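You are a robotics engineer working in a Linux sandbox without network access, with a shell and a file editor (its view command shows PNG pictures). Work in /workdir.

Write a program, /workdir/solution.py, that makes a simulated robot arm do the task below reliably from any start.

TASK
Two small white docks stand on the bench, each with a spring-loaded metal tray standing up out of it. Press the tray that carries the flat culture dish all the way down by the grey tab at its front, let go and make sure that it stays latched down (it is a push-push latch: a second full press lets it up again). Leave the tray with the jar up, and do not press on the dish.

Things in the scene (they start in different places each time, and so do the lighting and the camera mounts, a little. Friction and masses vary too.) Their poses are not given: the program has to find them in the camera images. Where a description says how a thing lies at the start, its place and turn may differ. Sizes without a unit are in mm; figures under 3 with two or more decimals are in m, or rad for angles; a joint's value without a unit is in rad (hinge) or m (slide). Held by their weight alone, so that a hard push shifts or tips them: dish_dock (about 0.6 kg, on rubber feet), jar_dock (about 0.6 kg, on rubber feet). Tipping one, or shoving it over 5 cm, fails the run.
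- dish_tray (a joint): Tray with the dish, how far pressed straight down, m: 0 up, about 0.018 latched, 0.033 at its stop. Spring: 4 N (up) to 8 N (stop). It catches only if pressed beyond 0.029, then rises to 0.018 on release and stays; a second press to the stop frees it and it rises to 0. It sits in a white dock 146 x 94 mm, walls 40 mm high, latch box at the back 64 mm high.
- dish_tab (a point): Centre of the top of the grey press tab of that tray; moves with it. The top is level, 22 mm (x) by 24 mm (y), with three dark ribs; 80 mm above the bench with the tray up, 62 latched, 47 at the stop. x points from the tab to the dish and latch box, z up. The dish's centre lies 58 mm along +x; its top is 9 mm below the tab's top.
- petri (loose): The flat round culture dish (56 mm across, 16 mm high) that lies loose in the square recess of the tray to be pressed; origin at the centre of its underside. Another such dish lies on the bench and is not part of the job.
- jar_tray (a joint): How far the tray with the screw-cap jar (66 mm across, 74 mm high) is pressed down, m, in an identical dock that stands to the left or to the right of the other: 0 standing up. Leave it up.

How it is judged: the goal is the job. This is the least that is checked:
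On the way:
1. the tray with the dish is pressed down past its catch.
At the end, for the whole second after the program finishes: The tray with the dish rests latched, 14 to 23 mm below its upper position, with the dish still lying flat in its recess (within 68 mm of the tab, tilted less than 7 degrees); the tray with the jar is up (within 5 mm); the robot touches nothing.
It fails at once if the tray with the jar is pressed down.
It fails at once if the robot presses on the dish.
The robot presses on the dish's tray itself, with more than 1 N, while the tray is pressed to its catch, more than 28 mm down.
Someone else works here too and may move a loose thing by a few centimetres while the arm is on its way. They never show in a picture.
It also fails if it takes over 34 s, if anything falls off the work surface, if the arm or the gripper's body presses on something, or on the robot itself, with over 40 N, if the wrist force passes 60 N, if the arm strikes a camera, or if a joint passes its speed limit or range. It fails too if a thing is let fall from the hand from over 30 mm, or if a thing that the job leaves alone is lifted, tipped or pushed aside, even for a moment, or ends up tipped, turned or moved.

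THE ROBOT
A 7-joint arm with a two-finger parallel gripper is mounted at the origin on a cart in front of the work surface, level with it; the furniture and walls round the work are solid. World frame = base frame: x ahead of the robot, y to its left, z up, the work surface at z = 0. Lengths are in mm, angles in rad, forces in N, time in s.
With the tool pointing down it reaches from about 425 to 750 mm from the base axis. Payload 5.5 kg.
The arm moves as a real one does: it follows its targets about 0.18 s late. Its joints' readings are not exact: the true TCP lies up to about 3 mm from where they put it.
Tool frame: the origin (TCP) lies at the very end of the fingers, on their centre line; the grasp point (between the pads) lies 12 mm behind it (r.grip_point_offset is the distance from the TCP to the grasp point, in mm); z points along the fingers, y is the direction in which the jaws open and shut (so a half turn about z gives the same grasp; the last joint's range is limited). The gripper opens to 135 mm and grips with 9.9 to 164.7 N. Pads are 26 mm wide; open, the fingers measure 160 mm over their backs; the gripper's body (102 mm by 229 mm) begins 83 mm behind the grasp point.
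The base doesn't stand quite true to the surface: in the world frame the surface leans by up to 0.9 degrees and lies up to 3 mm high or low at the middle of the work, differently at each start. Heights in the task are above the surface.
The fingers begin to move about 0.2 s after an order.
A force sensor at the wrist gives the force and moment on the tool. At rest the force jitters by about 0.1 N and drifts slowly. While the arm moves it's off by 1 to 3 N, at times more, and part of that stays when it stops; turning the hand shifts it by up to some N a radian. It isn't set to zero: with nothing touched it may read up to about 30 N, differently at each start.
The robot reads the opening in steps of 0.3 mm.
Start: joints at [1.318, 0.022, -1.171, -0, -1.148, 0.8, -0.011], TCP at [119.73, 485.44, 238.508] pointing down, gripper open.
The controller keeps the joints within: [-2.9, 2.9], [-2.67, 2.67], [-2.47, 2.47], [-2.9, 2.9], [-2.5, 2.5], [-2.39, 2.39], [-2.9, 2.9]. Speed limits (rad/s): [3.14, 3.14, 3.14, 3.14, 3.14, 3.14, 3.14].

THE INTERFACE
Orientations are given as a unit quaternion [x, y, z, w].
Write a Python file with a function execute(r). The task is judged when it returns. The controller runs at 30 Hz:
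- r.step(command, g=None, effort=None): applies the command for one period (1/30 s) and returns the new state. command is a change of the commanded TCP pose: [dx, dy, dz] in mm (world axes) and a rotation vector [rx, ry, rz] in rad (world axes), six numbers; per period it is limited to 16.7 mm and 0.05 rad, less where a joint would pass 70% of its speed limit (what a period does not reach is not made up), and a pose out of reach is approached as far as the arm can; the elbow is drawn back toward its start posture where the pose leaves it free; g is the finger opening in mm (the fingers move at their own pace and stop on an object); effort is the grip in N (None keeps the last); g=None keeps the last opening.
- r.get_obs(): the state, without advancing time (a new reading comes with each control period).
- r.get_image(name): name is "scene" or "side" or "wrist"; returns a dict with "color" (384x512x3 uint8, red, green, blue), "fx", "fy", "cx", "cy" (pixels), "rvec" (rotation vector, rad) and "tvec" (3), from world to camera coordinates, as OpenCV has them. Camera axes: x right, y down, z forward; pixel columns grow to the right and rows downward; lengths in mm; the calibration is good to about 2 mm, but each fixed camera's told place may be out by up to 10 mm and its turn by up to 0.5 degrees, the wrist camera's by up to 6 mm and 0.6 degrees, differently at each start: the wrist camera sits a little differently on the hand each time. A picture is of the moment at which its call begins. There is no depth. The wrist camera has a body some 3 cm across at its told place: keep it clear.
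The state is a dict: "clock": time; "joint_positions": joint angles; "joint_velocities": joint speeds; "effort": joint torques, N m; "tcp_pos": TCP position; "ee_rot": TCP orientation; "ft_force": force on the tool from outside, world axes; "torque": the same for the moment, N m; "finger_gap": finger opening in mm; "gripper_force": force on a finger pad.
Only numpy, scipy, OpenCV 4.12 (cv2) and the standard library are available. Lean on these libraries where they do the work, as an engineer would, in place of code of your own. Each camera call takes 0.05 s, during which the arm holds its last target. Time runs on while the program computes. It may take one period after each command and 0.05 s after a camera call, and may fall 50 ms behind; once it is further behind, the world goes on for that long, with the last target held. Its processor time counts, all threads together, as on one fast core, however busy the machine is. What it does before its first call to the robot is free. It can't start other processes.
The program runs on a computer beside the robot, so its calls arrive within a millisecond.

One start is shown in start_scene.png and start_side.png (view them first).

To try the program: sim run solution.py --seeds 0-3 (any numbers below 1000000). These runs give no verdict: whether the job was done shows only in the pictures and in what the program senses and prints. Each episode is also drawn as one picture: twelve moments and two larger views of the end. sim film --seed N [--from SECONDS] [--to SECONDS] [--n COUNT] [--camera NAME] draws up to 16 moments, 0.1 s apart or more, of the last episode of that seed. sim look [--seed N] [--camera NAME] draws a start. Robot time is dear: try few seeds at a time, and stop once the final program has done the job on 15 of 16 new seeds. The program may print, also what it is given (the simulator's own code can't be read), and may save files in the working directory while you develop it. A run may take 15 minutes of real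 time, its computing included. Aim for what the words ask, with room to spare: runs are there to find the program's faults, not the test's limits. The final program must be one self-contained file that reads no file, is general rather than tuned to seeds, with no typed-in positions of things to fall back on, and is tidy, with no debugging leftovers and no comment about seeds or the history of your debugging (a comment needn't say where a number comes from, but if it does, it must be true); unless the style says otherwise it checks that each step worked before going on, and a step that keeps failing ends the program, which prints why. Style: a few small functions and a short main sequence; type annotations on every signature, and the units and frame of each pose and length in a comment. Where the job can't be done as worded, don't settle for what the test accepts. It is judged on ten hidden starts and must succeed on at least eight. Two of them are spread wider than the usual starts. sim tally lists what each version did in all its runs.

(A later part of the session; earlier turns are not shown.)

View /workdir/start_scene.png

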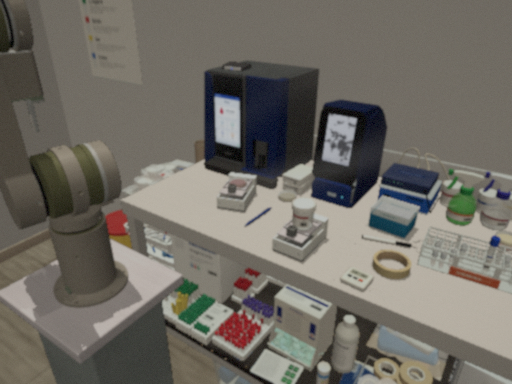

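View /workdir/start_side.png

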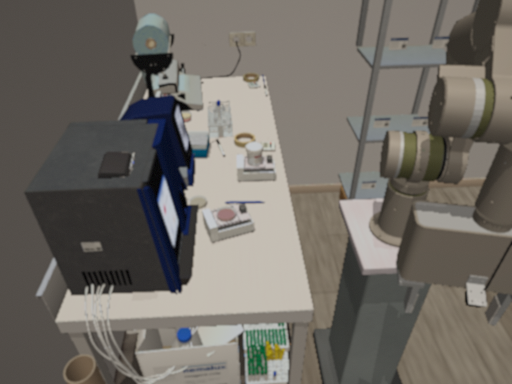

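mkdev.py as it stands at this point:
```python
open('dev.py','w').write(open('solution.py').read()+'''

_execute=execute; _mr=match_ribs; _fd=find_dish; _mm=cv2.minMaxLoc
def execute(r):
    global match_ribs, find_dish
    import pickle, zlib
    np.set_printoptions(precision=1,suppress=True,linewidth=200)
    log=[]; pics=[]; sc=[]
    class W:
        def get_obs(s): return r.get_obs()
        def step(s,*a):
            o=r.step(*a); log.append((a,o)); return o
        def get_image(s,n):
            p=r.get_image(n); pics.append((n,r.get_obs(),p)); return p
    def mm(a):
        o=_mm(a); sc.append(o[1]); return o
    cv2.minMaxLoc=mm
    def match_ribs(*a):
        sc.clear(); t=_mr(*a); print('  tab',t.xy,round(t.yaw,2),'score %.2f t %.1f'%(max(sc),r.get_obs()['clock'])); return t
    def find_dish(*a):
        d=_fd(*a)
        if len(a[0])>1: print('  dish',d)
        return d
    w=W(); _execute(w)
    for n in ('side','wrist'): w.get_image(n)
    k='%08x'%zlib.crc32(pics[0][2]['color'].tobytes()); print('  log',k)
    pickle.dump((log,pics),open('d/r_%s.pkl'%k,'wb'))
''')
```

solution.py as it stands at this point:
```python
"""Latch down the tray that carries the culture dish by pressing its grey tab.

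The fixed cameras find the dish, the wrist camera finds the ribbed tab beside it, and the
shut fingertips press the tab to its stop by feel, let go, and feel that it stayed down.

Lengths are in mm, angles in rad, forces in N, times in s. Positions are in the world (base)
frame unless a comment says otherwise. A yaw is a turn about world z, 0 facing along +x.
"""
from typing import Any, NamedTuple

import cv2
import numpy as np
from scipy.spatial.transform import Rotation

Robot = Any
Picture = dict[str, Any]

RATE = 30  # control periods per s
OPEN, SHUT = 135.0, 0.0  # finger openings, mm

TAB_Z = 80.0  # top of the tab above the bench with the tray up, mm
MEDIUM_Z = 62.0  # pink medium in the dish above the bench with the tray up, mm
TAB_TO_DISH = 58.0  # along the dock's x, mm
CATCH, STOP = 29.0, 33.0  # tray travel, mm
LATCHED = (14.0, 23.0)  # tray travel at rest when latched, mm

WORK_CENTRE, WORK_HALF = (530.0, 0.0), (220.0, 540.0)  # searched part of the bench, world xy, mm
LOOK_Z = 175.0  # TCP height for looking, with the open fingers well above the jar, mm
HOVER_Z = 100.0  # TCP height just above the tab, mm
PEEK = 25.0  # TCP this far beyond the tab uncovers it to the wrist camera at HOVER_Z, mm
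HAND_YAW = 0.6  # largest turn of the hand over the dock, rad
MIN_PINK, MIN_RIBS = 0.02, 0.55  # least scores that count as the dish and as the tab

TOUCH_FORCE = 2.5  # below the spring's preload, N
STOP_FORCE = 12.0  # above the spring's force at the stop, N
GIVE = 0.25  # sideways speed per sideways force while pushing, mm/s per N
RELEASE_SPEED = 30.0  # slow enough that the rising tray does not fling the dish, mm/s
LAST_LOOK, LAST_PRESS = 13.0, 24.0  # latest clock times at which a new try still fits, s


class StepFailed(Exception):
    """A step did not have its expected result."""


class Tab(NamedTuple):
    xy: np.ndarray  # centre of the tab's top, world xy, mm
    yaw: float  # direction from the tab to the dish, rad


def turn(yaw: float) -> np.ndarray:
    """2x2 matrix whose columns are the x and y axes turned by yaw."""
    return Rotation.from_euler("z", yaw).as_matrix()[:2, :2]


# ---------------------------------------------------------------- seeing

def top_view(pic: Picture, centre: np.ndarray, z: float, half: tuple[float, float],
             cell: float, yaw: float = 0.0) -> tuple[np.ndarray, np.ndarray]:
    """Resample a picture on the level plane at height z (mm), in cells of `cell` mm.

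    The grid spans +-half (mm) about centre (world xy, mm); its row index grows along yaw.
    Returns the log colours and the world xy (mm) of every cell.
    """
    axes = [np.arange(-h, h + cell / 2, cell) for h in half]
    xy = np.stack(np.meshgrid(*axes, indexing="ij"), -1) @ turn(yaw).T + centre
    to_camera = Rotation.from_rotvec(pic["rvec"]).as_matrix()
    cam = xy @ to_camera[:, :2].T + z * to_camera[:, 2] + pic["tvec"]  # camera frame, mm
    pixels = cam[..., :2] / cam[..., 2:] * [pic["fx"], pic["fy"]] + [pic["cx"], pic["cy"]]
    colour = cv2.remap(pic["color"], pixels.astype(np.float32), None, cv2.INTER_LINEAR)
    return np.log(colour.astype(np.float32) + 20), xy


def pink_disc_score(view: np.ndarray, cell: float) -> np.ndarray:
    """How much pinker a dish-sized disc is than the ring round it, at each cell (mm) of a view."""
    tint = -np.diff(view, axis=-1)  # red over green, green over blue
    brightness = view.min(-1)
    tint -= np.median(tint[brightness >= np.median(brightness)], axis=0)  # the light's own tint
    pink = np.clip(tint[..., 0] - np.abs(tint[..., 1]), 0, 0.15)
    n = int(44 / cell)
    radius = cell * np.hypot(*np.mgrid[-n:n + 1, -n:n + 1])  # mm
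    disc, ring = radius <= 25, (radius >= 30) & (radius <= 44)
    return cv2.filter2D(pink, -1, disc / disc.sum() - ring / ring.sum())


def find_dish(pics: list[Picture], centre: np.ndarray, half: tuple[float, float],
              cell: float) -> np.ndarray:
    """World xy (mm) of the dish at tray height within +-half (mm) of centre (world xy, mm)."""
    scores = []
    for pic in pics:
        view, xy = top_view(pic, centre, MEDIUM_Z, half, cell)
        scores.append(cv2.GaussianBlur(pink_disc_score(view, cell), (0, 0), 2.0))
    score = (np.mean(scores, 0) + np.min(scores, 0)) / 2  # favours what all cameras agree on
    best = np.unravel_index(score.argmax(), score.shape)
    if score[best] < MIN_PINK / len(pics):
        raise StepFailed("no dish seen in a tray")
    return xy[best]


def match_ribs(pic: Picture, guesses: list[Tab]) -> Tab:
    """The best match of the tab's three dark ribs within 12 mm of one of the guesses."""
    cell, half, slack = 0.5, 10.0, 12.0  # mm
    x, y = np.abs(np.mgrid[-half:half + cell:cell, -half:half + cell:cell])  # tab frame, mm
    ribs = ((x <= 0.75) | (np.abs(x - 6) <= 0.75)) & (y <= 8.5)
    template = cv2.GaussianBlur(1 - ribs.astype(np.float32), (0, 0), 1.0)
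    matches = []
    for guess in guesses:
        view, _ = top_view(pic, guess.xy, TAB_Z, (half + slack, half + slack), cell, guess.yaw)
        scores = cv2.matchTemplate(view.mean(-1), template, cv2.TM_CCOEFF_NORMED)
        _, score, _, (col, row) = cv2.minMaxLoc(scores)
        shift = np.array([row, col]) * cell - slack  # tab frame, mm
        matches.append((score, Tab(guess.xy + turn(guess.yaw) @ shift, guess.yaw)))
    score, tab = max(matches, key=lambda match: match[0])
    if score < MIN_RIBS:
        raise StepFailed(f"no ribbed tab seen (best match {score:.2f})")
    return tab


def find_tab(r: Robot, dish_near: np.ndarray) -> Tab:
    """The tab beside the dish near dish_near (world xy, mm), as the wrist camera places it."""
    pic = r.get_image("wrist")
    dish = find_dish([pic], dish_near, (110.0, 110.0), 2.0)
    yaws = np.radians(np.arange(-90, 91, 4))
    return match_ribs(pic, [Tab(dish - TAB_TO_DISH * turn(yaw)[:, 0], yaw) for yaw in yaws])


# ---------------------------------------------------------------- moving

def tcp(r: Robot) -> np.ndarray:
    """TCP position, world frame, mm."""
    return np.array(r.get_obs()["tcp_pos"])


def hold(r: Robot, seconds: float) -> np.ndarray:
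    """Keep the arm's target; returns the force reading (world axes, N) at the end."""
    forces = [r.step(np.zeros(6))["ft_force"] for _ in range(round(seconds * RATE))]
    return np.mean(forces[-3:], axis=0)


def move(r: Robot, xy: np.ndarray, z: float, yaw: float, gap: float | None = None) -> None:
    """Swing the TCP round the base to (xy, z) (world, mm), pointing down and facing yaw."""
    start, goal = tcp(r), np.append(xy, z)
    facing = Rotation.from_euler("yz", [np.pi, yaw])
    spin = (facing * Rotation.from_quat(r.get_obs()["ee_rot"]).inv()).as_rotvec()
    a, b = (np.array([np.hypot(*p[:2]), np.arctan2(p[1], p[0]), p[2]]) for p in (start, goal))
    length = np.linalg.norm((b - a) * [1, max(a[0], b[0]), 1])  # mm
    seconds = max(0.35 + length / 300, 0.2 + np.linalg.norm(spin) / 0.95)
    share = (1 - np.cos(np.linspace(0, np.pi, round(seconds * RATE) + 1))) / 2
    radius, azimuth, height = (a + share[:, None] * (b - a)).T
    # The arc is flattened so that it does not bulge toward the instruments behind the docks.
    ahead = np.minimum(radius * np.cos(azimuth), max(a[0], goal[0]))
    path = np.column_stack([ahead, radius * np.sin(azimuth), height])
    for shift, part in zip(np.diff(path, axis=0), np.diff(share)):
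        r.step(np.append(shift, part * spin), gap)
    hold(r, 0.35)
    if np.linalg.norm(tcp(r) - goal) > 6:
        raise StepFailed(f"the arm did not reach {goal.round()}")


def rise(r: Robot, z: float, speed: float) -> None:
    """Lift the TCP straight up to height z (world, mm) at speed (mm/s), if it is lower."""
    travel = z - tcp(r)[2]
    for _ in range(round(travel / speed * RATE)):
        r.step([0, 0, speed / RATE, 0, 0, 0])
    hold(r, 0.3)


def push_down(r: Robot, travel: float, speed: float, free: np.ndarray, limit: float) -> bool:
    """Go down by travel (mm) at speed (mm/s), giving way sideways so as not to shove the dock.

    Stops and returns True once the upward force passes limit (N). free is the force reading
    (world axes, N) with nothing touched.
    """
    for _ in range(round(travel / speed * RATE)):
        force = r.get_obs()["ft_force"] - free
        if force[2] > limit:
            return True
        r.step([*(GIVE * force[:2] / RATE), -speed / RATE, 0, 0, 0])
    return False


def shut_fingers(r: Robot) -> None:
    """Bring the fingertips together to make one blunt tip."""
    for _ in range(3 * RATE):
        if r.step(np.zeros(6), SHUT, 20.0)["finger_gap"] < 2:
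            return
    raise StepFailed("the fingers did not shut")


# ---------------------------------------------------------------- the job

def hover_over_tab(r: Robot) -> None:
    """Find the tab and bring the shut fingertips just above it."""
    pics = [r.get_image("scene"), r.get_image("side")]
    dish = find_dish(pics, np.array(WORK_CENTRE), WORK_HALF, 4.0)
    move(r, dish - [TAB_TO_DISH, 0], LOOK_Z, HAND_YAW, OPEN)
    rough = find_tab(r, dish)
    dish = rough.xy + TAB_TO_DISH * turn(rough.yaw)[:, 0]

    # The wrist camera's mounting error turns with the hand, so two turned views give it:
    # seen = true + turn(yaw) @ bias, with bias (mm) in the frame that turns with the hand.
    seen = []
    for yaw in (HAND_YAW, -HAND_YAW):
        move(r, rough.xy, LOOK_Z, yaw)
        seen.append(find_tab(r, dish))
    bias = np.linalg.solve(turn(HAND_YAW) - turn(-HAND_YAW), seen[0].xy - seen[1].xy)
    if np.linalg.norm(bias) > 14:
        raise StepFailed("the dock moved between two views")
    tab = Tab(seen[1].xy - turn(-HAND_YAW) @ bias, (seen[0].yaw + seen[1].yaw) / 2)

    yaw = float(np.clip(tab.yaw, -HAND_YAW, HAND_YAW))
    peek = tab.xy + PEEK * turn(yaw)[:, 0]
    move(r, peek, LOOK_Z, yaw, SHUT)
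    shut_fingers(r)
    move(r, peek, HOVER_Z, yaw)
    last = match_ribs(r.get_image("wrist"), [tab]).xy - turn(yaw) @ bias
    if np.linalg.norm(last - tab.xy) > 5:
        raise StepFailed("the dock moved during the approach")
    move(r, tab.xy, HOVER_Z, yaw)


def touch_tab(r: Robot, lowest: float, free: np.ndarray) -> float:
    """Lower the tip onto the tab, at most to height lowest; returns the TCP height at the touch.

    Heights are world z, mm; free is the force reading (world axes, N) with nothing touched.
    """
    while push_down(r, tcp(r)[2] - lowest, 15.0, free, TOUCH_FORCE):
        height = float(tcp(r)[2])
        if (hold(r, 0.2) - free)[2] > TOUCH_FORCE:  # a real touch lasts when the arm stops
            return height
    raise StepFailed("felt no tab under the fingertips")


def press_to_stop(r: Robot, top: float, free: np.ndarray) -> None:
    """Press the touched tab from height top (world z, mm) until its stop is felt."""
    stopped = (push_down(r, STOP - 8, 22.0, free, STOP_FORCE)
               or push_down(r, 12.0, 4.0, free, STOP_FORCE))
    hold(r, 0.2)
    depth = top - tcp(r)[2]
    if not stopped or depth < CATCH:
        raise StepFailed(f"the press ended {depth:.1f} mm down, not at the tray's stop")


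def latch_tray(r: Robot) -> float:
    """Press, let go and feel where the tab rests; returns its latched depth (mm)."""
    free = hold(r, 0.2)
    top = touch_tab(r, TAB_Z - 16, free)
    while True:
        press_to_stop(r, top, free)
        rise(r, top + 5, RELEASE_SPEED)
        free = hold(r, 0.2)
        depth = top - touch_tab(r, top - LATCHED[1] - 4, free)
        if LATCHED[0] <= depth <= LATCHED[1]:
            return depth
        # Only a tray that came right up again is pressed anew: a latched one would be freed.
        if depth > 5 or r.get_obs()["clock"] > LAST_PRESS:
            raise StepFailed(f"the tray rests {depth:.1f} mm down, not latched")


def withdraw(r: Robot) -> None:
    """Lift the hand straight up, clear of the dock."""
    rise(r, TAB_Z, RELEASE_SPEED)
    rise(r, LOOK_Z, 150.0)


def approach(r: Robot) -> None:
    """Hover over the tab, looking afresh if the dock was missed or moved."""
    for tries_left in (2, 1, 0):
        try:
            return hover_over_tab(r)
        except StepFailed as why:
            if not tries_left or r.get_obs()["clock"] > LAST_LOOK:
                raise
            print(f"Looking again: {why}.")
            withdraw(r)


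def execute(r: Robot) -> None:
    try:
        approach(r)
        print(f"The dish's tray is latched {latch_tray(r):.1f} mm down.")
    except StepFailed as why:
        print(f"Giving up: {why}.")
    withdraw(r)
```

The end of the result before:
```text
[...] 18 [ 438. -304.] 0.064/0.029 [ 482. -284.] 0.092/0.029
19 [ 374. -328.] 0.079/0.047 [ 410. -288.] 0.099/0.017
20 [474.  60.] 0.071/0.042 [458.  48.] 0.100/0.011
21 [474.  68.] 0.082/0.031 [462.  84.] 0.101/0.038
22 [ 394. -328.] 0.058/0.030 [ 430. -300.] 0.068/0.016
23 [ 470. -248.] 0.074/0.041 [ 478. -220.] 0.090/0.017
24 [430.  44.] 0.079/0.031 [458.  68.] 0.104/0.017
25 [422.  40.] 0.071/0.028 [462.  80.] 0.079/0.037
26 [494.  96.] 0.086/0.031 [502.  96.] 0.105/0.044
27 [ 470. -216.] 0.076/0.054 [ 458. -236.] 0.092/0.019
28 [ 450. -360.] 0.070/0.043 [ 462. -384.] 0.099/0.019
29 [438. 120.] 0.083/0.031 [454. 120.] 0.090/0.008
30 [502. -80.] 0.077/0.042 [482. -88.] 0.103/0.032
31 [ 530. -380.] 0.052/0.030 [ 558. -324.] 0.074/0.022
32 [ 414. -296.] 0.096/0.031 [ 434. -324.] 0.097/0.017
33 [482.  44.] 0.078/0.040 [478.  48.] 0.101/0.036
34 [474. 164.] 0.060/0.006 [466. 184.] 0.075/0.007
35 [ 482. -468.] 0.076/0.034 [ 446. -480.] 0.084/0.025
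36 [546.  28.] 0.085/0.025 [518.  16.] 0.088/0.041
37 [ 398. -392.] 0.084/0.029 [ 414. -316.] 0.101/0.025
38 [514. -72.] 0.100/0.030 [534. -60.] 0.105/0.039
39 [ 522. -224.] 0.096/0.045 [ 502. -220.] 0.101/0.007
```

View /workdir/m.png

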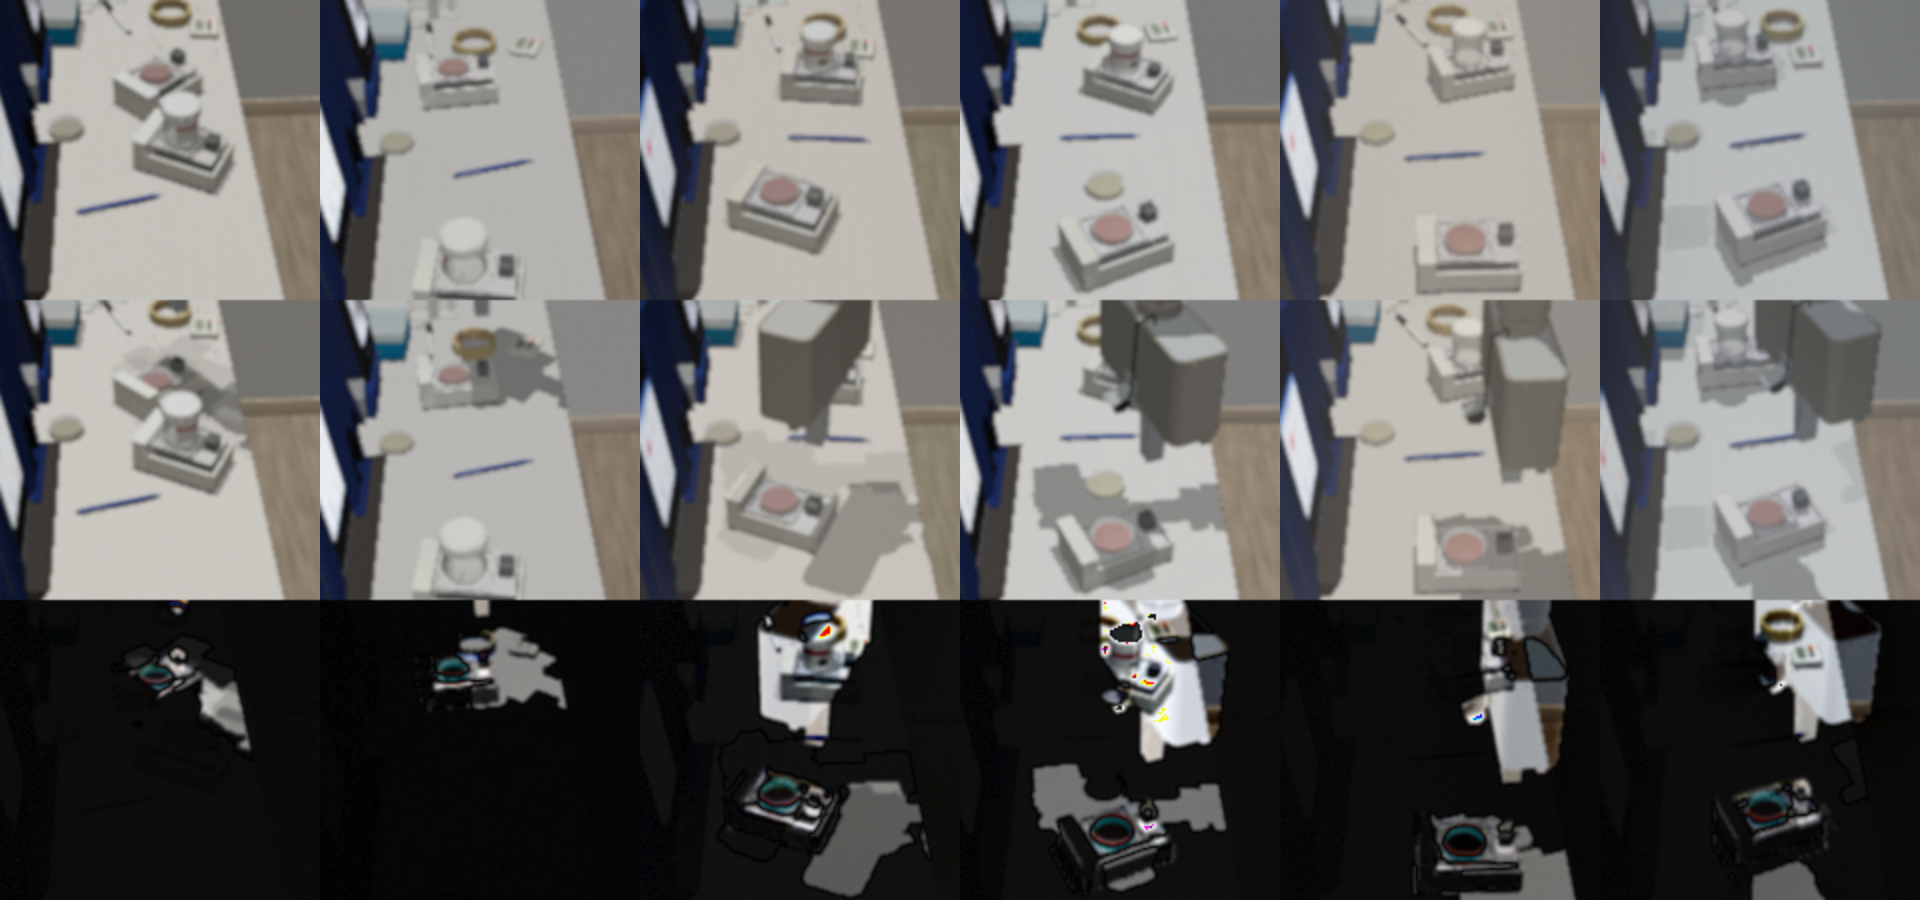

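```bash
cd /workdir; sed -i 's/(530.0, 0.0), (220.0, 540.0)/(520.0, 0.0), (230.0, 640.0)/' solution.py; python mkdev.py; sim run dev.py --seeds 35,19
cat dev.py > inj.py; cat >> inj.py <<'E'

_e2=execute; _p=press_to_stop; _n=[0]
def press_to_stop(r,top,free):
    _n[0]+=1
    if _n[0]==1 and MODE[0]: push_down(r,18,22.,free,12.); hold(r,1.5); print('  short press')
    else: _p(r,top,free)
MODE=[0]
def execute(r):
    class W:
        get_obs=lambda s:r.get_obs()
        step=lambda s,*a:r.step(*a)
        def get_image(s,n):
            p=dict(r.get_image(n))
            if not MODE[0] and r.get_obs()['clock']<7.2: p['tvec']=p['tvec']-Rotation.from_rotvec(p['rvec']).as_matrix()@[20,25,0]
            return p
    _e2(W())
E
sim run inj.py --seeds 31; sed -i 's/^MODE=\[0\]/MODE=[1]/' inj.py; sim run inj.py --seeds 37
```

```text
seed 35: ran (22.67 s)
  peaks (forces smoothed over 0.04 s; joint_speed as a share of its limit): {'wrist_N': 16.56, 'joint_speed': 0.4}
  printed:
      dish [ 470. -468.]
      tab [ 416.6 -470.5] 0.03 score 0.91 t 5.4
      tab [ 416.2 -470.5] 0.03 score 0.91 t 6.1
      tab [ 417.7 -474. ] 0.03 score 0.91 t 8.0
      tab [ 417.4 -471.7] 0.03 score 0.84 t 10.2
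    The dish's tray is latched 18.2 mm down.
      log 4091371a
seed 19: ran (21.37 s)
  peaks (forces smoothed over 0.04 s; joint_speed as a share of its limit): {'wrist_N': 20.73, 'joint_speed': 0.4}
  printed:
      dish [ 410. -284.]
      tab [ 358.8 -290. ] -0.1 score 0.94 t 4.2
      tab [ 358.8 -290. ] -0.1 score 0.93 t 4.9
      tab [ 356.3 -290.6] -0.1 score 0.94 t 6.8
      tab [ 358.3 -291.1] -0.1 score 0.92 t 8.9
    The dish's tray is latched 18.0 mm down.
      log 6eff14cf
seed 19 drawn, picture: /workdir/pics/film_17_19.png
seed 35 drawn, picture: /workdir/pics/film_17_35.png
2 run
seed 31: ran (27.02 s)
  peaks (forces smoothed over 0.04 s; joint_speed as a share of its limit): {'wrist_N': 16.88, 'joint_speed': 0.41}
  printed:
      dish [ 570. -336.]
      tab [ 507.  -332.6] 0.03 score 0.93 t 4.8
      tab [ 506.9 -333. ] -0.03 score 0.92 t 5.5
      tab [ 494.4 -356.1] 0.03 score 0.89 t 7.3
    Looking again: the dock moved between two views.
      dish [ 550. -360.]
      tab [ 487.4 -357.5] 0.03 score 0.90 t 9.9
      tab [ 487.9 -358.1] 0.03 score 0.87 t 10.7
      tab [ 494.9 -355.6] 0.03 score 0.67 t 12.5
      tab [ 490.5 -356.1] 0.03 score 0.89 t 14.7
    The dish's tray is latched 18.2 mm down.
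      log 8d218d6f
seed 31 drawn, picture: /workdir/pics/film_18_31.png
1 run
seed 37: ran (25.93 s)
  peaks (forces smoothed over 0.04 s; joint_speed as a share of its limit): {'wrist_N': 18.97, 'joint_speed': 0.4}
  printed:
      dish [ 450. -356.]
      tab [ 391.  -357.8] 0.1 score 0.87 t 4.5
      tab [ 390.7 -357.6] 0.1 score 0.84 t 5.2
      tab [ 390.8 -358.6] 0.1 score 0.93 t 7.1
      tab [ 391.5 -358. ] 0.1 score 0.93 t 9.4
      short press
    The dish's tray is latched 17.9 mm down.
      log b08c6c3f
seed 37 drawn, picture: /workdir/pics/film_19_37.png
1 run
```

```bash
cd /workdir; cat > ev2.py <<'E'
import solution as S, pickle, glob, numpy as np, cv2
mt=cv2.matchTemplate; mm=cv2.minMaxLoc; sc=[]
def m2(a):
    o=mm(a); sc.append(o[1]); return o
cv2.minMaxLoc=m2; S.MIN_RIBS=0
for name,flt in (('plain',lambda v:v),('hat9',lambda v:-cv2.morphologyEx(v,cv2.MORPH_BLACKHAT,np.ones((9,1),'u1'))),('hat9b',lambda v:-cv2.morphologyEx(cv2.GaussianBlur(v,(0,0),1.),cv2.MORPH_BLACKHAT,np.ones((9,1),'u1'))),('hat11b',lambda v:-cv2.morphologyEx(cv2.GaussianBlur(v,(0,0),1.),cv2.MORPH_BLACKHAT,np.ones((11,1),'u1')))):
    cv2.matchTemplate=lambda v,t,m:mt(flt(v),t,m)
    T=[];F=[];V=[]
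    for f in sorted(glob.glob('d/r_*')):
        log,pics=pickle.load(open(f,'rb')); W=[p for p in pics if p[0]=='wrist']
        for n,o,p in W[-5:-2]:
            class R: get_image=lambda s,n:p
            sc.clear(); t=S.find_tab(R(),o['tcp_pos'][:2]+[58,0]); T.append(max(sc)); V.append(S.top_view(p,t.xy,80,(22,22),.2,t.yaw)[0])
            for d in ([0,32],[0,-32],[-32,0],[32,0]):
                sc.clear(); S.match_ribs(p,[S.Tab(t.xy+S.turn(t.yaw)@d,t.yaw)]); F.append(max(sc))
    print(name,np.sort(T)[:5].round(2),np.median(T),np.sort(F)[-5:].round(2))
    if name=='plain': cv2.imwrite('m.png',np.hstack([(np.exp(V[i])-20)[...,::-1]*1.5 for i in np.argsort(T)[:5]]))
E
python ev2.py
```

View /workdir/m.png

```text
plain [0.66 0.71 0.8  0.82 0.84] 0.9197607338428497 [0.46 0.47 0.47 0.47 0.48]
hat9 [0.83 0.88 0.89 0.92 0.92] 0.9399257600307465 [0.47 0.47 0.5  0.51 0.52]
hat9b [0.83 0.9  0.9  0.92 0.93] 0.9413400590419769 [0.48 0.51 0.51 0.51 0.53]
hat11b [0.83 0.9  0.9  0.91 0.92] 0.935966283082962 [0.47 0.47 0.47 0.48 0.48]
[ WARN:0@1.721] global loadsave.cpp:1063 imwrite_ Unsupported depth image for selected encoder is fallbacked to CV_8U.
```

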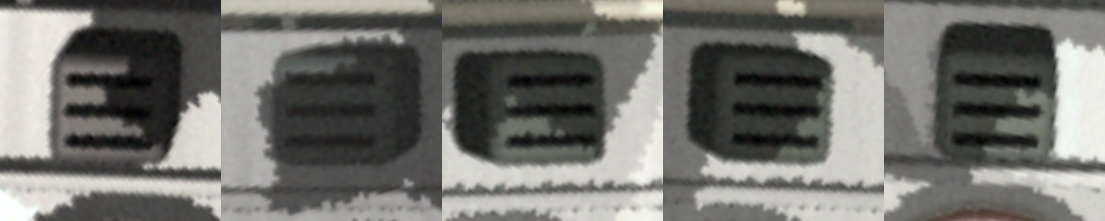

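```bash
cd /workdir; python - <<'E'
s=open('solution.py').read()
def rep(a,b):
    global s
    assert s.count(a)==1,a
    s=s.replace(a,b)
rep("1 - ribs.astype(np.float32)","ribs.astype(np.float32)")
rep("""        scores = cv2.matchTemplate(view.mean(-1), template,""","""        grey = cv2.GaussianBlur(view.mean(-1), (0, 0), 1.0)
        # The black-hat filter keeps thin dark lines and drops the edges of shadows.
        lines = cv2.morphologyEx(grey, cv2.MORPH_BLACKHAT, np.ones((11, 1), np.uint8))
        scores = cv2.matchTemplate(lines, template,""")
rep("0.02, 0.55","0.02, 0.6")
rep("def execute(r: Robot) -> None:\n","def execute(r: Robot) -> None:\n    \"\"\"Latch the dish's tray down and leave the hand clear of it.\"\"\"\n")
open('solution.py','w').write(s)
E
sim run solution.py --seeds 1000-1007
```

```text
seed 1000: ran (21.63 s)
  peaks (forces smoothed over 0.04 s; joint_speed as a share of its limit): {'wrist_N': 17.48, 'joint_speed': 0.4}
  printed:
    The dish's tray is latched 18.2 mm down.
seed 1001: ran (20.37 s)
  peaks (forces smoothed over 0.04 s; joint_speed as a share of its limit): {'wrist_N': 20.89, 'joint_speed': 0.4}
  printed:
    The dish's tray is latched 18.2 mm down.
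seed 1002: ran (21.13 s)
  peaks (forces smoothed over 0.04 s; joint_speed as a share of its limit): {'wrist_N': 19.87, 'joint_speed': 0.4}
  printed:
    The dish's tray is latched 18.0 mm down.
seed 1003: ran (20.17 s)
  peaks (forces smoothed over 0.04 s; joint_speed as a share of its limit): {'wrist_N': 19.41, 'joint_speed': 0.4}
  printed:
    The dish's tray is latched 18.0 mm down.
seed 1004: ran (19.43 s)
  peaks (forces smoothed over 0.04 s; joint_speed as a share of its limit): {'wrist_N': 18.8, 'joint_speed': 0.4}
  printed:
    The dish's tray is latched 17.8 mm down.
seed 1005: ran (20.03 s)
  peaks (forces smoothed over 0.04 s; joint_speed as a share of its limit): {'wrist_N': 20.04, 'joint_speed': 0.4}
  printed:
    The dish's tray is latched 18.2 mm down.
seed 1006: ran (18.9 s)
  peaks (forces smoothed over 0.04 s; joint_speed as a share of its limit): {'wrist_N': 19.69, 'joint_speed': 0.4}
  printed:
    The dish's tray is latched 18.3 mm down.
seed 1007: ran (21.57 s)
  peaks (forces smoothed over 0.04 s; joint_speed as a share of its limit): {'wrist_N': 17.9, 'joint_speed': 0.4}
  printed:
    The dish's tray is latched 18.2 mm down.
seed 1000 drawn, picture: /workdir/pics/film_27_1000.png
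seed 1001 drawn, picture: /workdir/pics/film_27_1001.png
seed 1002 drawn, picture: /workdir/pics/film_27_1002.png
seed 1003 drawn, picture: /workdir/pics/film_27_1003.png
seed 1004 drawn, picture: /workdir/pics/film_27_1004.png
seed 1005 drawn, picture: /workdir/pics/film_27_1005.png
seed 1006 drawn, picture: /workdir/pics/film_27_1006.png
seed 1007 drawn, picture: /workdir/pics/film_27_1007.png
8 run
```

```bash
cd /workdir; sim run solution.py --seeds 1008-1015 | grep -v drawn; python -c "
import cv2,numpy as np,glob
for k,b in (('m',1000),('m2',1008)):
    I=[cv2.resize(cv2.imread(glob.glob(f'pics/film_*_{s}.png')[0])[675:],None,fx=.8,fy=.8,interpolation=cv2.INTER_AREA) for s in range(b,b+8)]
    cv2.imwrite(k+'.png',np.vstack([np.hstack(I[i:i+2]) for i in range(0,8,2)]))
"; sim tally
```

View /workdir/m.png

View /workdir/m2.png

```text
seed 1008: ran (19.7 s)
  peaks (forces smoothed over 0.04 s; joint_speed as a share of its limit): {'wrist_N': 19.11, 'joint_speed': 0.4}
  printed:
    The dish's tray is latched 18.1 mm down.
seed 1009: ran (19.9 s)
  peaks (forces smoothed over 0.04 s; joint_speed as a share of its limit): {'wrist_N': 20.05, 'joint_speed': 0.4}
  printed:
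    The dish's tray is latched 18.0 mm down.
seed 1010: ran (19.17 s)
  peaks (forces smoothed over 0.04 s; joint_speed as a share of its limit): {'wrist_N': 19.53, 'joint_speed': 0.4}
  printed:
    The dish's tray is latched 17.7 mm down.
seed 1011: ran (20.93 s)
  peaks (forces smoothed over 0.04 s; joint_speed as a share of its limit): {'wrist_N': 20.17, 'joint_speed': 0.4}
  printed:
    The dish's tray is latched 17.8 mm down.
seed 1012: ran (21.33 s)
  peaks (forces smoothed over 0.04 s; joint_speed as a share of its limit): {'wrist_N': 18.03, 'joint_speed': 0.4}
  printed:
    The dish's tray is latched 18.1 mm down.
seed 1013: ran (20.4 s)
  peaks (forces smoothed over 0.04 s; joint_speed as a share of its limit): {'wrist_N': 19.25, 'joint_speed': 0.4}
  printed:
    The dish's tray is latched 18.1 mm down.
seed 1014: ran (21.5 s)
  peaks (forces smoothed over 0.04 s; joint_speed as a share of its limit): {'wrist_N': 18.53, 'joint_speed': 0.4}
  printed:
    The dish's tray is latched 18.1 mm down.
seed 1015: ran (21.1 s)
  peaks (forces smoothed over 0.04 s; joint_speed as a share of its limit): {'wrist_N': 18.79, 'joint_speed': 0.4}
  printed:
    The dish's tray is latched 17.8 mm down.
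8 run
version 1, p0.py: 1 runs, on seeds 0; peak wrist force 0 N, highest fall 0 mm, largest shift of a thing to be left alone 0 mm
version 2, p1.py: 4 runs, on seeds 0-3; peak wrist force 0 N, highest fall 0 mm, largest shift of a thing to be left alone 0 mm
version 3, p2.py: 3 runs, on seeds 11,17,27; peak wrist force 3 N, highest fall 0 mm, largest shift of a thing to be left alone 0 mm
version 4, dev.py: 3 runs, on seeds 0,16,29; peak wrist force 20 N, highest fall 0 mm, largest shift of a thing to be left alone 0 mm
version 5, dev.py: 4 runs, on seeds 26,29,33,36; peak wrist force 20 N, highest fall 0 mm, largest shift of a thing to be left alone 0 mm
version 6, dev.py: 2 runs, on seeds 19,35; peak wrist force 21 N, highest fall 0 mm, largest shift of a thing to be left alone 0 mm
version 7, inj.py: 1 runs, on seeds 31; peak wrist force 17 N, highest fall 0 mm, largest shift of a thing to be left alone 0 mm
version 8, inj.py: 1 runs, on seeds 37; peak wrist force 19 N, highest fall 0 mm, largest shift of a thing to be left alone 0 mm
version 9, solution.py as it stands: 16 runs, on seeds 1000-1015; peak wrist force 21 N, highest fall 0 mm, largest shift of a thing to be left alone 0 mm
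```

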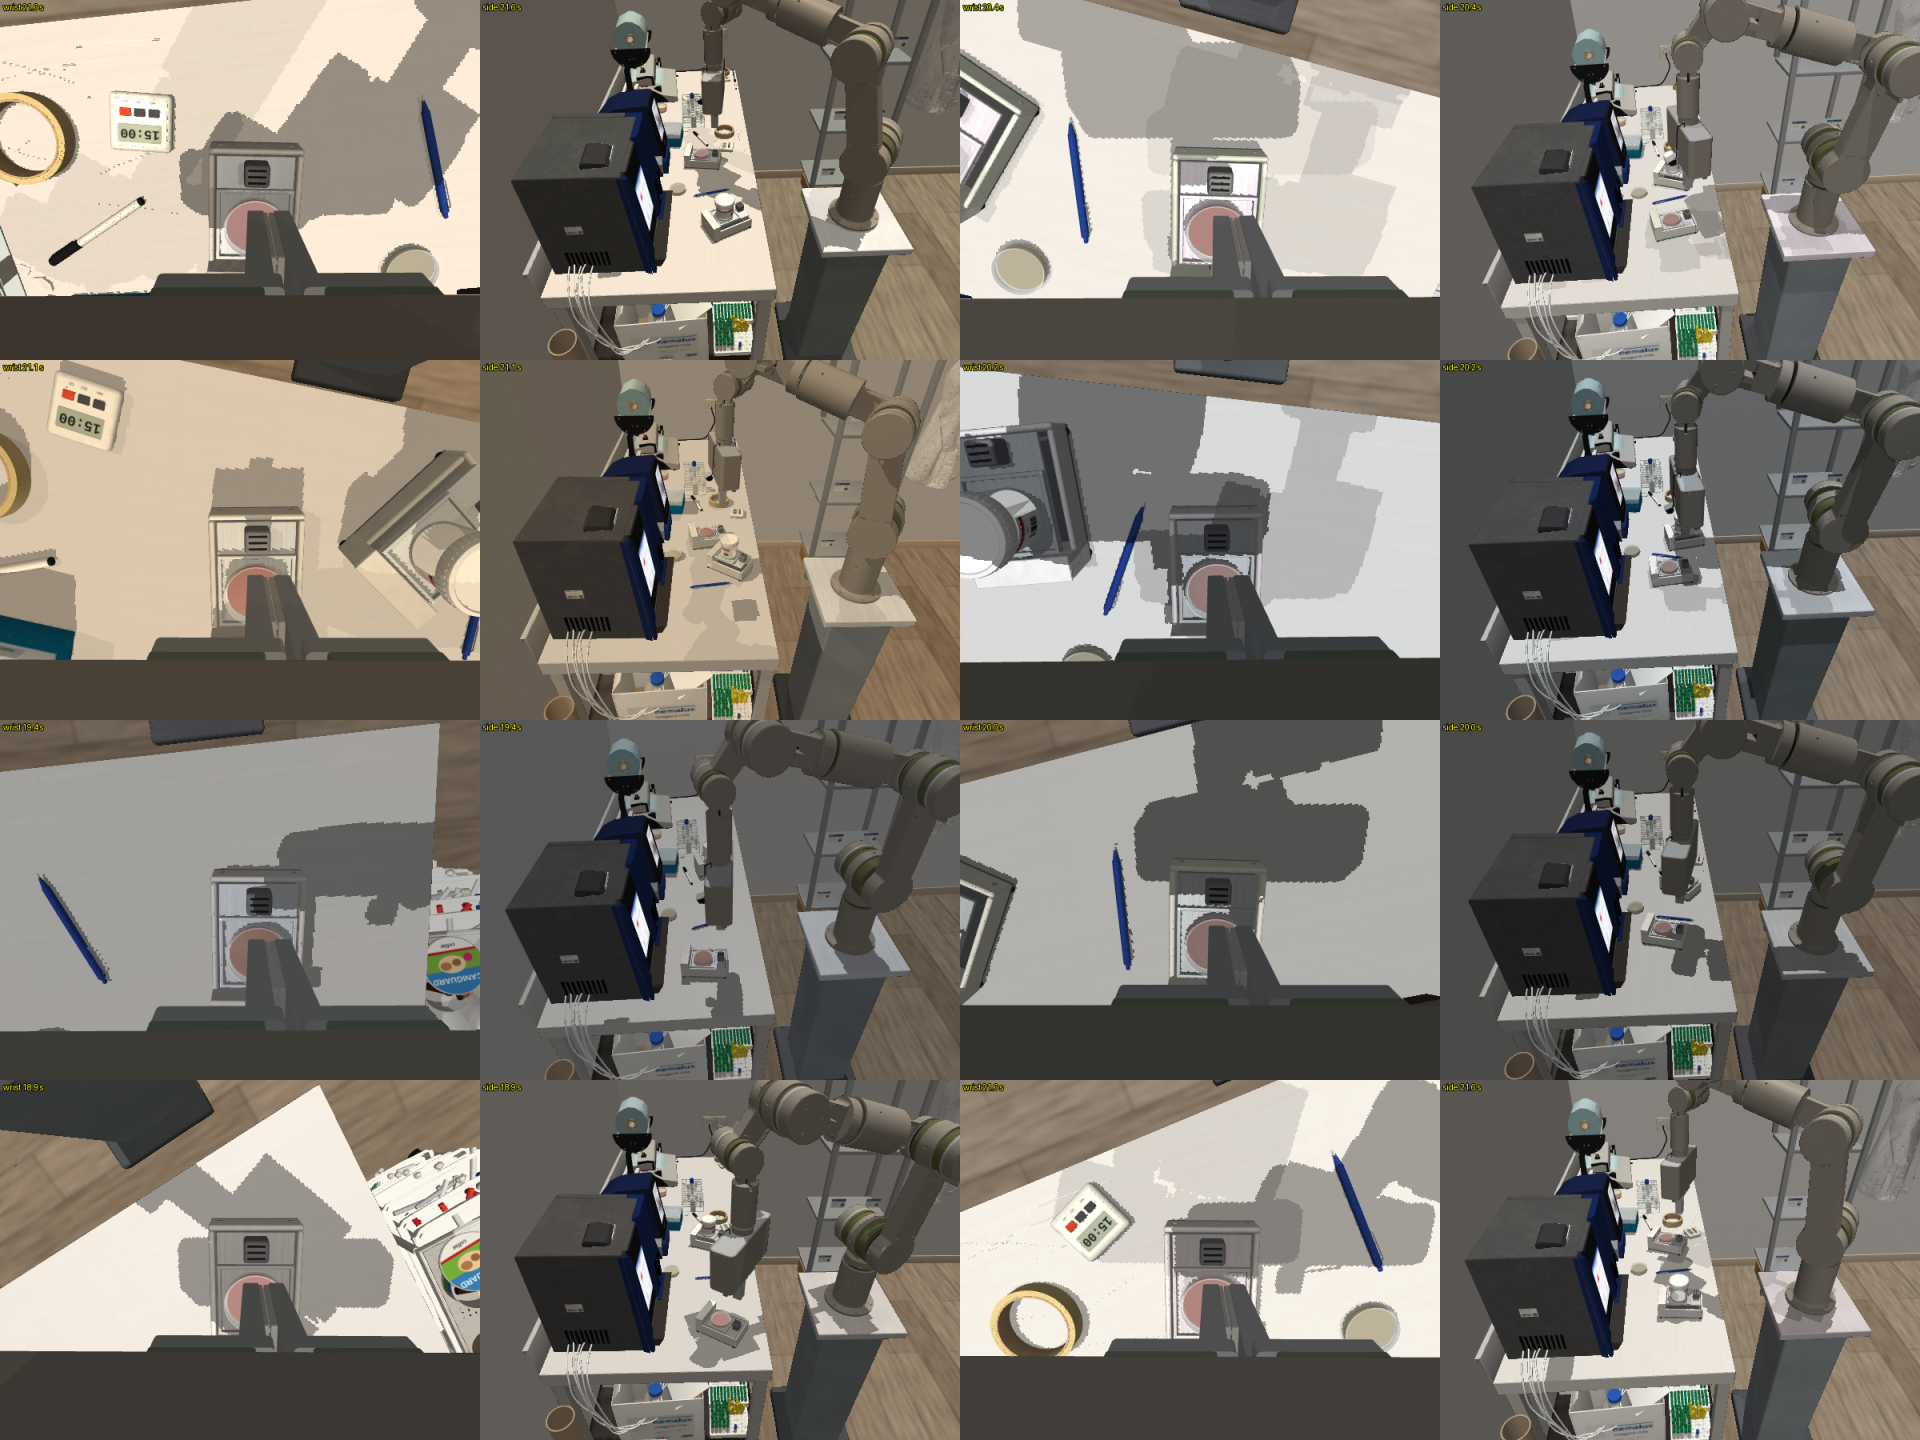

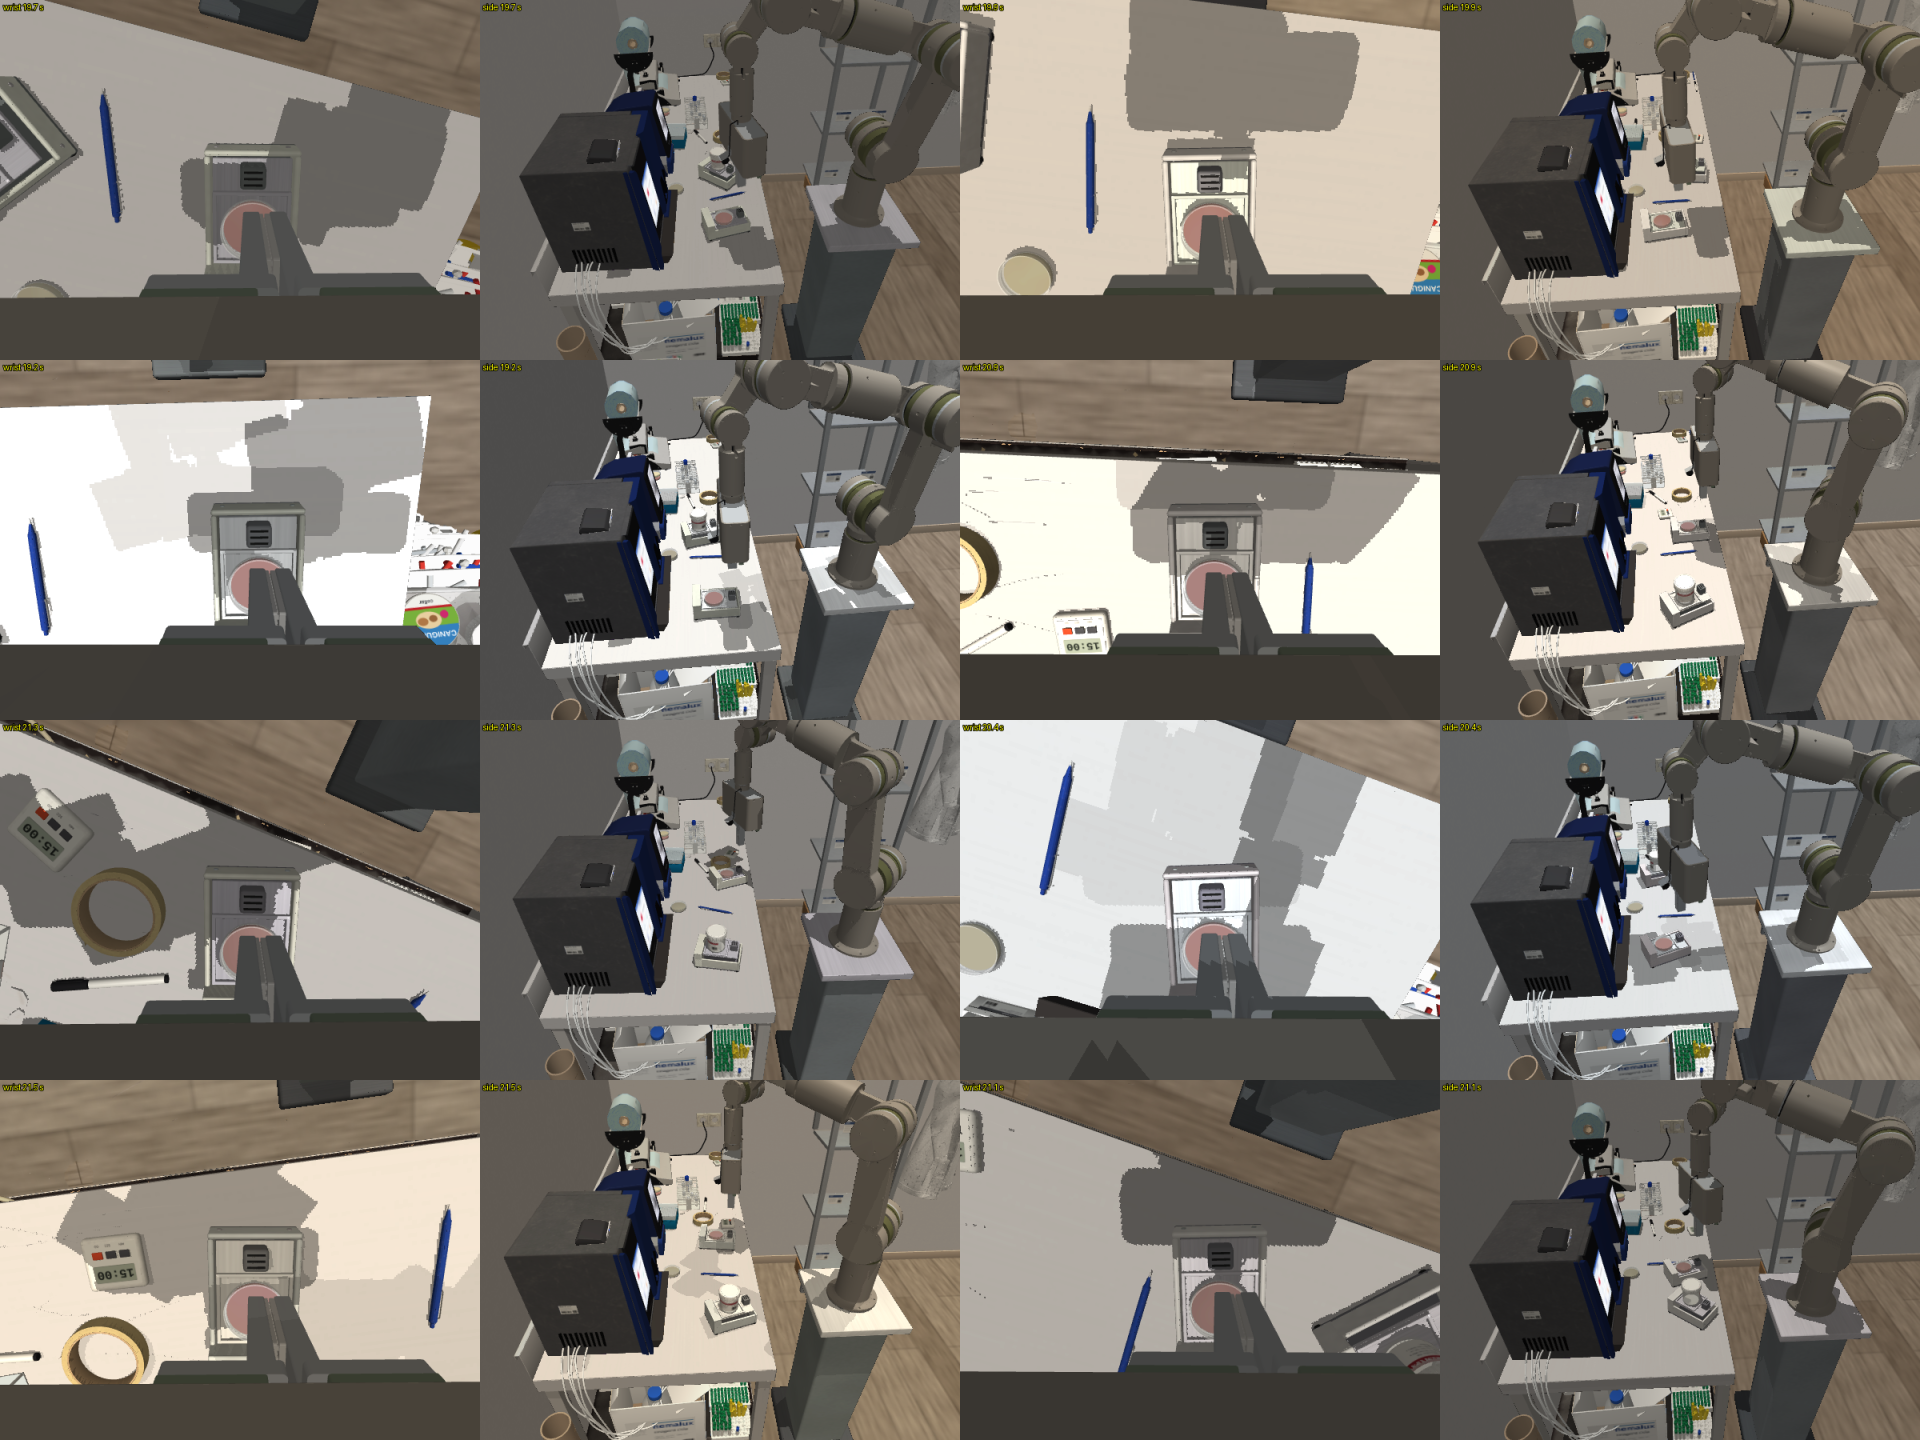

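```bash
cd /workdir; rm -rf d p0.py p1.py p2.py base.py rect.py show.py off.py mkdev.py dev.py inj.py ev.py ev2.py plot.py m.png m2.png __pycache__; ls; sed -n 15,40p solution.py; sed -n '/the job/,$p' solution.py
```

```text
pics
solution.py
start_scene.png
start_side.png
Robot = Any
Picture = dict[str, Any]

RATE = 30  # control periods per s
OPEN, SHUT = 135.0, 0.0  # finger openings, mm

TAB_Z = 80.0  # top of the tab above the bench with the tray up, mm
MEDIUM_Z = 62.0  # pink medium in the dish above the bench with the tray up, mm
TAB_TO_DISH = 58.0  # along the dock's x, mm
CATCH, STOP = 29.0, 33.0  # tray travel, mm
LATCHED = (14.0, 23.0)  # tray travel at rest when latched, mm

WORK_CENTRE, WORK_HALF = (520.0, 0.0), (230.0, 640.0)  # searched part of the bench, world xy, mm
LOOK_Z = 175.0  # TCP height for looking, with the open fingers well above the jar, mm
HOVER_Z = 100.0  # TCP height just above the tab, mm
PEEK = 25.0  # TCP this far beyond the tab uncovers it to the wrist camera at HOVER_Z, mm
HAND_YAW = 0.6  # largest turn of the hand over the dock, rad
MIN_PINK, MIN_RIBS = 0.02, 0.6  # least scores that count as the dish and as the tab

TOUCH_FORCE = 2.5  # below the spring's preload, N
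STOP_FORCE = 12.0  # above the spring's force at the stop, N
GIVE = 0.25  # sideways speed per sideways force while pushing, mm/s per N
RELEASE_SPEED = 30.0  # slow enough that the rising tray does not fling the dish, mm/s
LAST_LOOK, LAST_PRESS = 13.0, 24.0  # latest clock times at which a new try still fits, s


# ---------------------------------------------------------------- the job

def hover_over_tab(r: Robot) -> None:
    """Find the tab and bring the shut fingertips just above it."""
    pics = [r.get_image("scene"), r.get_image("side")]
    dish = find_dish(pics, np.array(WORK_CENTRE), WORK_HALF, 4.0)
    move(r, dish - [TAB_TO_DISH, 0], LOOK_Z, HAND_YAW, OPEN)
    rough = find_tab(r, dish)
    dish = rough.xy + TAB_TO_DISH * turn(rough.yaw)[:, 0]

    # The wrist camera's mounting error turns with the hand, so two turned views give it:
    # seen = true + turn(yaw) @ bias, with bias (mm) in the frame that turns with the hand.
    seen = []
    for yaw in (HAND_YAW, -HAND_YAW):
        move(r, rough.xy, LOOK_Z, yaw)
        seen.append(find_tab(r, dish))
    bias = np.linalg.solve(turn(HAND_YAW) - turn(-HAND_YAW), seen[0].xy - seen[1].xy)
    if np.linalg.norm(bias) > 14:
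        raise StepFailed("the dock moved between two views")
    tab = Tab(seen[1].xy - turn(-HAND_YAW) @ bias, (seen[0].yaw + seen[1].yaw) / 2)

    yaw = float(np.clip(tab.yaw, -HAND_YAW, HAND_YAW))
    peek = tab.xy + PEEK * turn(yaw)[:, 0]
    move(r, peek, LOOK_Z, yaw, SHUT)
    shut_fingers(r)
    move(r, peek, HOVER_Z, yaw)
    last = match_ribs(r.get_image("wrist"), [tab]).xy - turn(yaw) @ bias
    if np.linalg.norm(last - tab.xy) > 5:
        raise StepFailed("the dock moved during the approach")
    move(r, tab.xy, HOVER_Z, yaw)


def touch_tab(r: Robot, lowest: float, free: np.ndarray) -> float:
    """Lower the tip onto the tab, at most to height lowest; returns the TCP height at the touch.

    Heights are world z, mm; free is the force reading (world axes, N) with nothing touched.
    """
    while push_down(r, tcp(r)[2] - lowest, 15.0, free, TOUCH_FORCE):
        height = float(tcp(r)[2])
        if (hold(r, 0.2) - free)[2] > TOUCH_FORCE:  # a real touch lasts when the arm stops
            return height
    raise StepFailed("felt no tab under the fingertips")


def press_to_stop(r: Robot, top: float, free: np.ndarray) -> None:
    """Press the touched tab from height top (world z, mm) until its stop is felt."""
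    stopped = (push_down(r, STOP - 8, 22.0, free, STOP_FORCE)
               or push_down(r, 12.0, 4.0, free, STOP_FORCE))
    hold(r, 0.2)
    depth = top - tcp(r)[2]
    if not stopped or depth < CATCH:
        raise StepFailed(f"the press ended {depth:.1f} mm down, not at the tray's stop")


def latch_tray(r: Robot) -> float:
    """Press, let go and feel where the tab rests; returns its latched depth (mm)."""
    free = hold(r, 0.2)
    top = touch_tab(r, TAB_Z - 16, free)
    while True:
        press_to_stop(r, top, free)
        rise(r, top + 5, RELEASE_SPEED)
        free = hold(r, 0.2)
        depth = top - touch_tab(r, top - LATCHED[1] - 4, free)
        if LATCHED[0] <= depth <= LATCHED[1]:
            return depth
        # Only a tray that came right up again is pressed anew: a latched one would be freed.
        if depth > 5 or r.get_obs()["clock"] > LAST_PRESS:
            raise StepFailed(f"the tray rests {depth:.1f} mm down, not latched")


def withdraw(r: Robot) -> None:
    """Lift the hand straight up, clear of the dock."""
    rise(r, TAB_Z, RELEASE_SPEED)
    rise(r, LOOK_Z, 150.0)


def approach(r: Robot) -> None:
    """Hover over the tab, looking afresh if the dock was missed or moved."""
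    for tries_left in (2, 1, 0):
        try:
            return hover_over_tab(r)
        except StepFailed as why:
            if not tries_left or r.get_obs()["clock"] > LAST_LOOK:
                raise
            print(f"Looking again: {why}.")
            withdraw(r)


def execute(r: Robot) -> None:
    """Latch the dish's tray down and leave the hand clear of it."""
    try:
        approach(r)
        print(f"The dish's tray is latched {latch_tray(r):.1f} mm down.")
    except StepFailed as why:
        print(f"Giving up: {why}.")
    withdraw(r)
```

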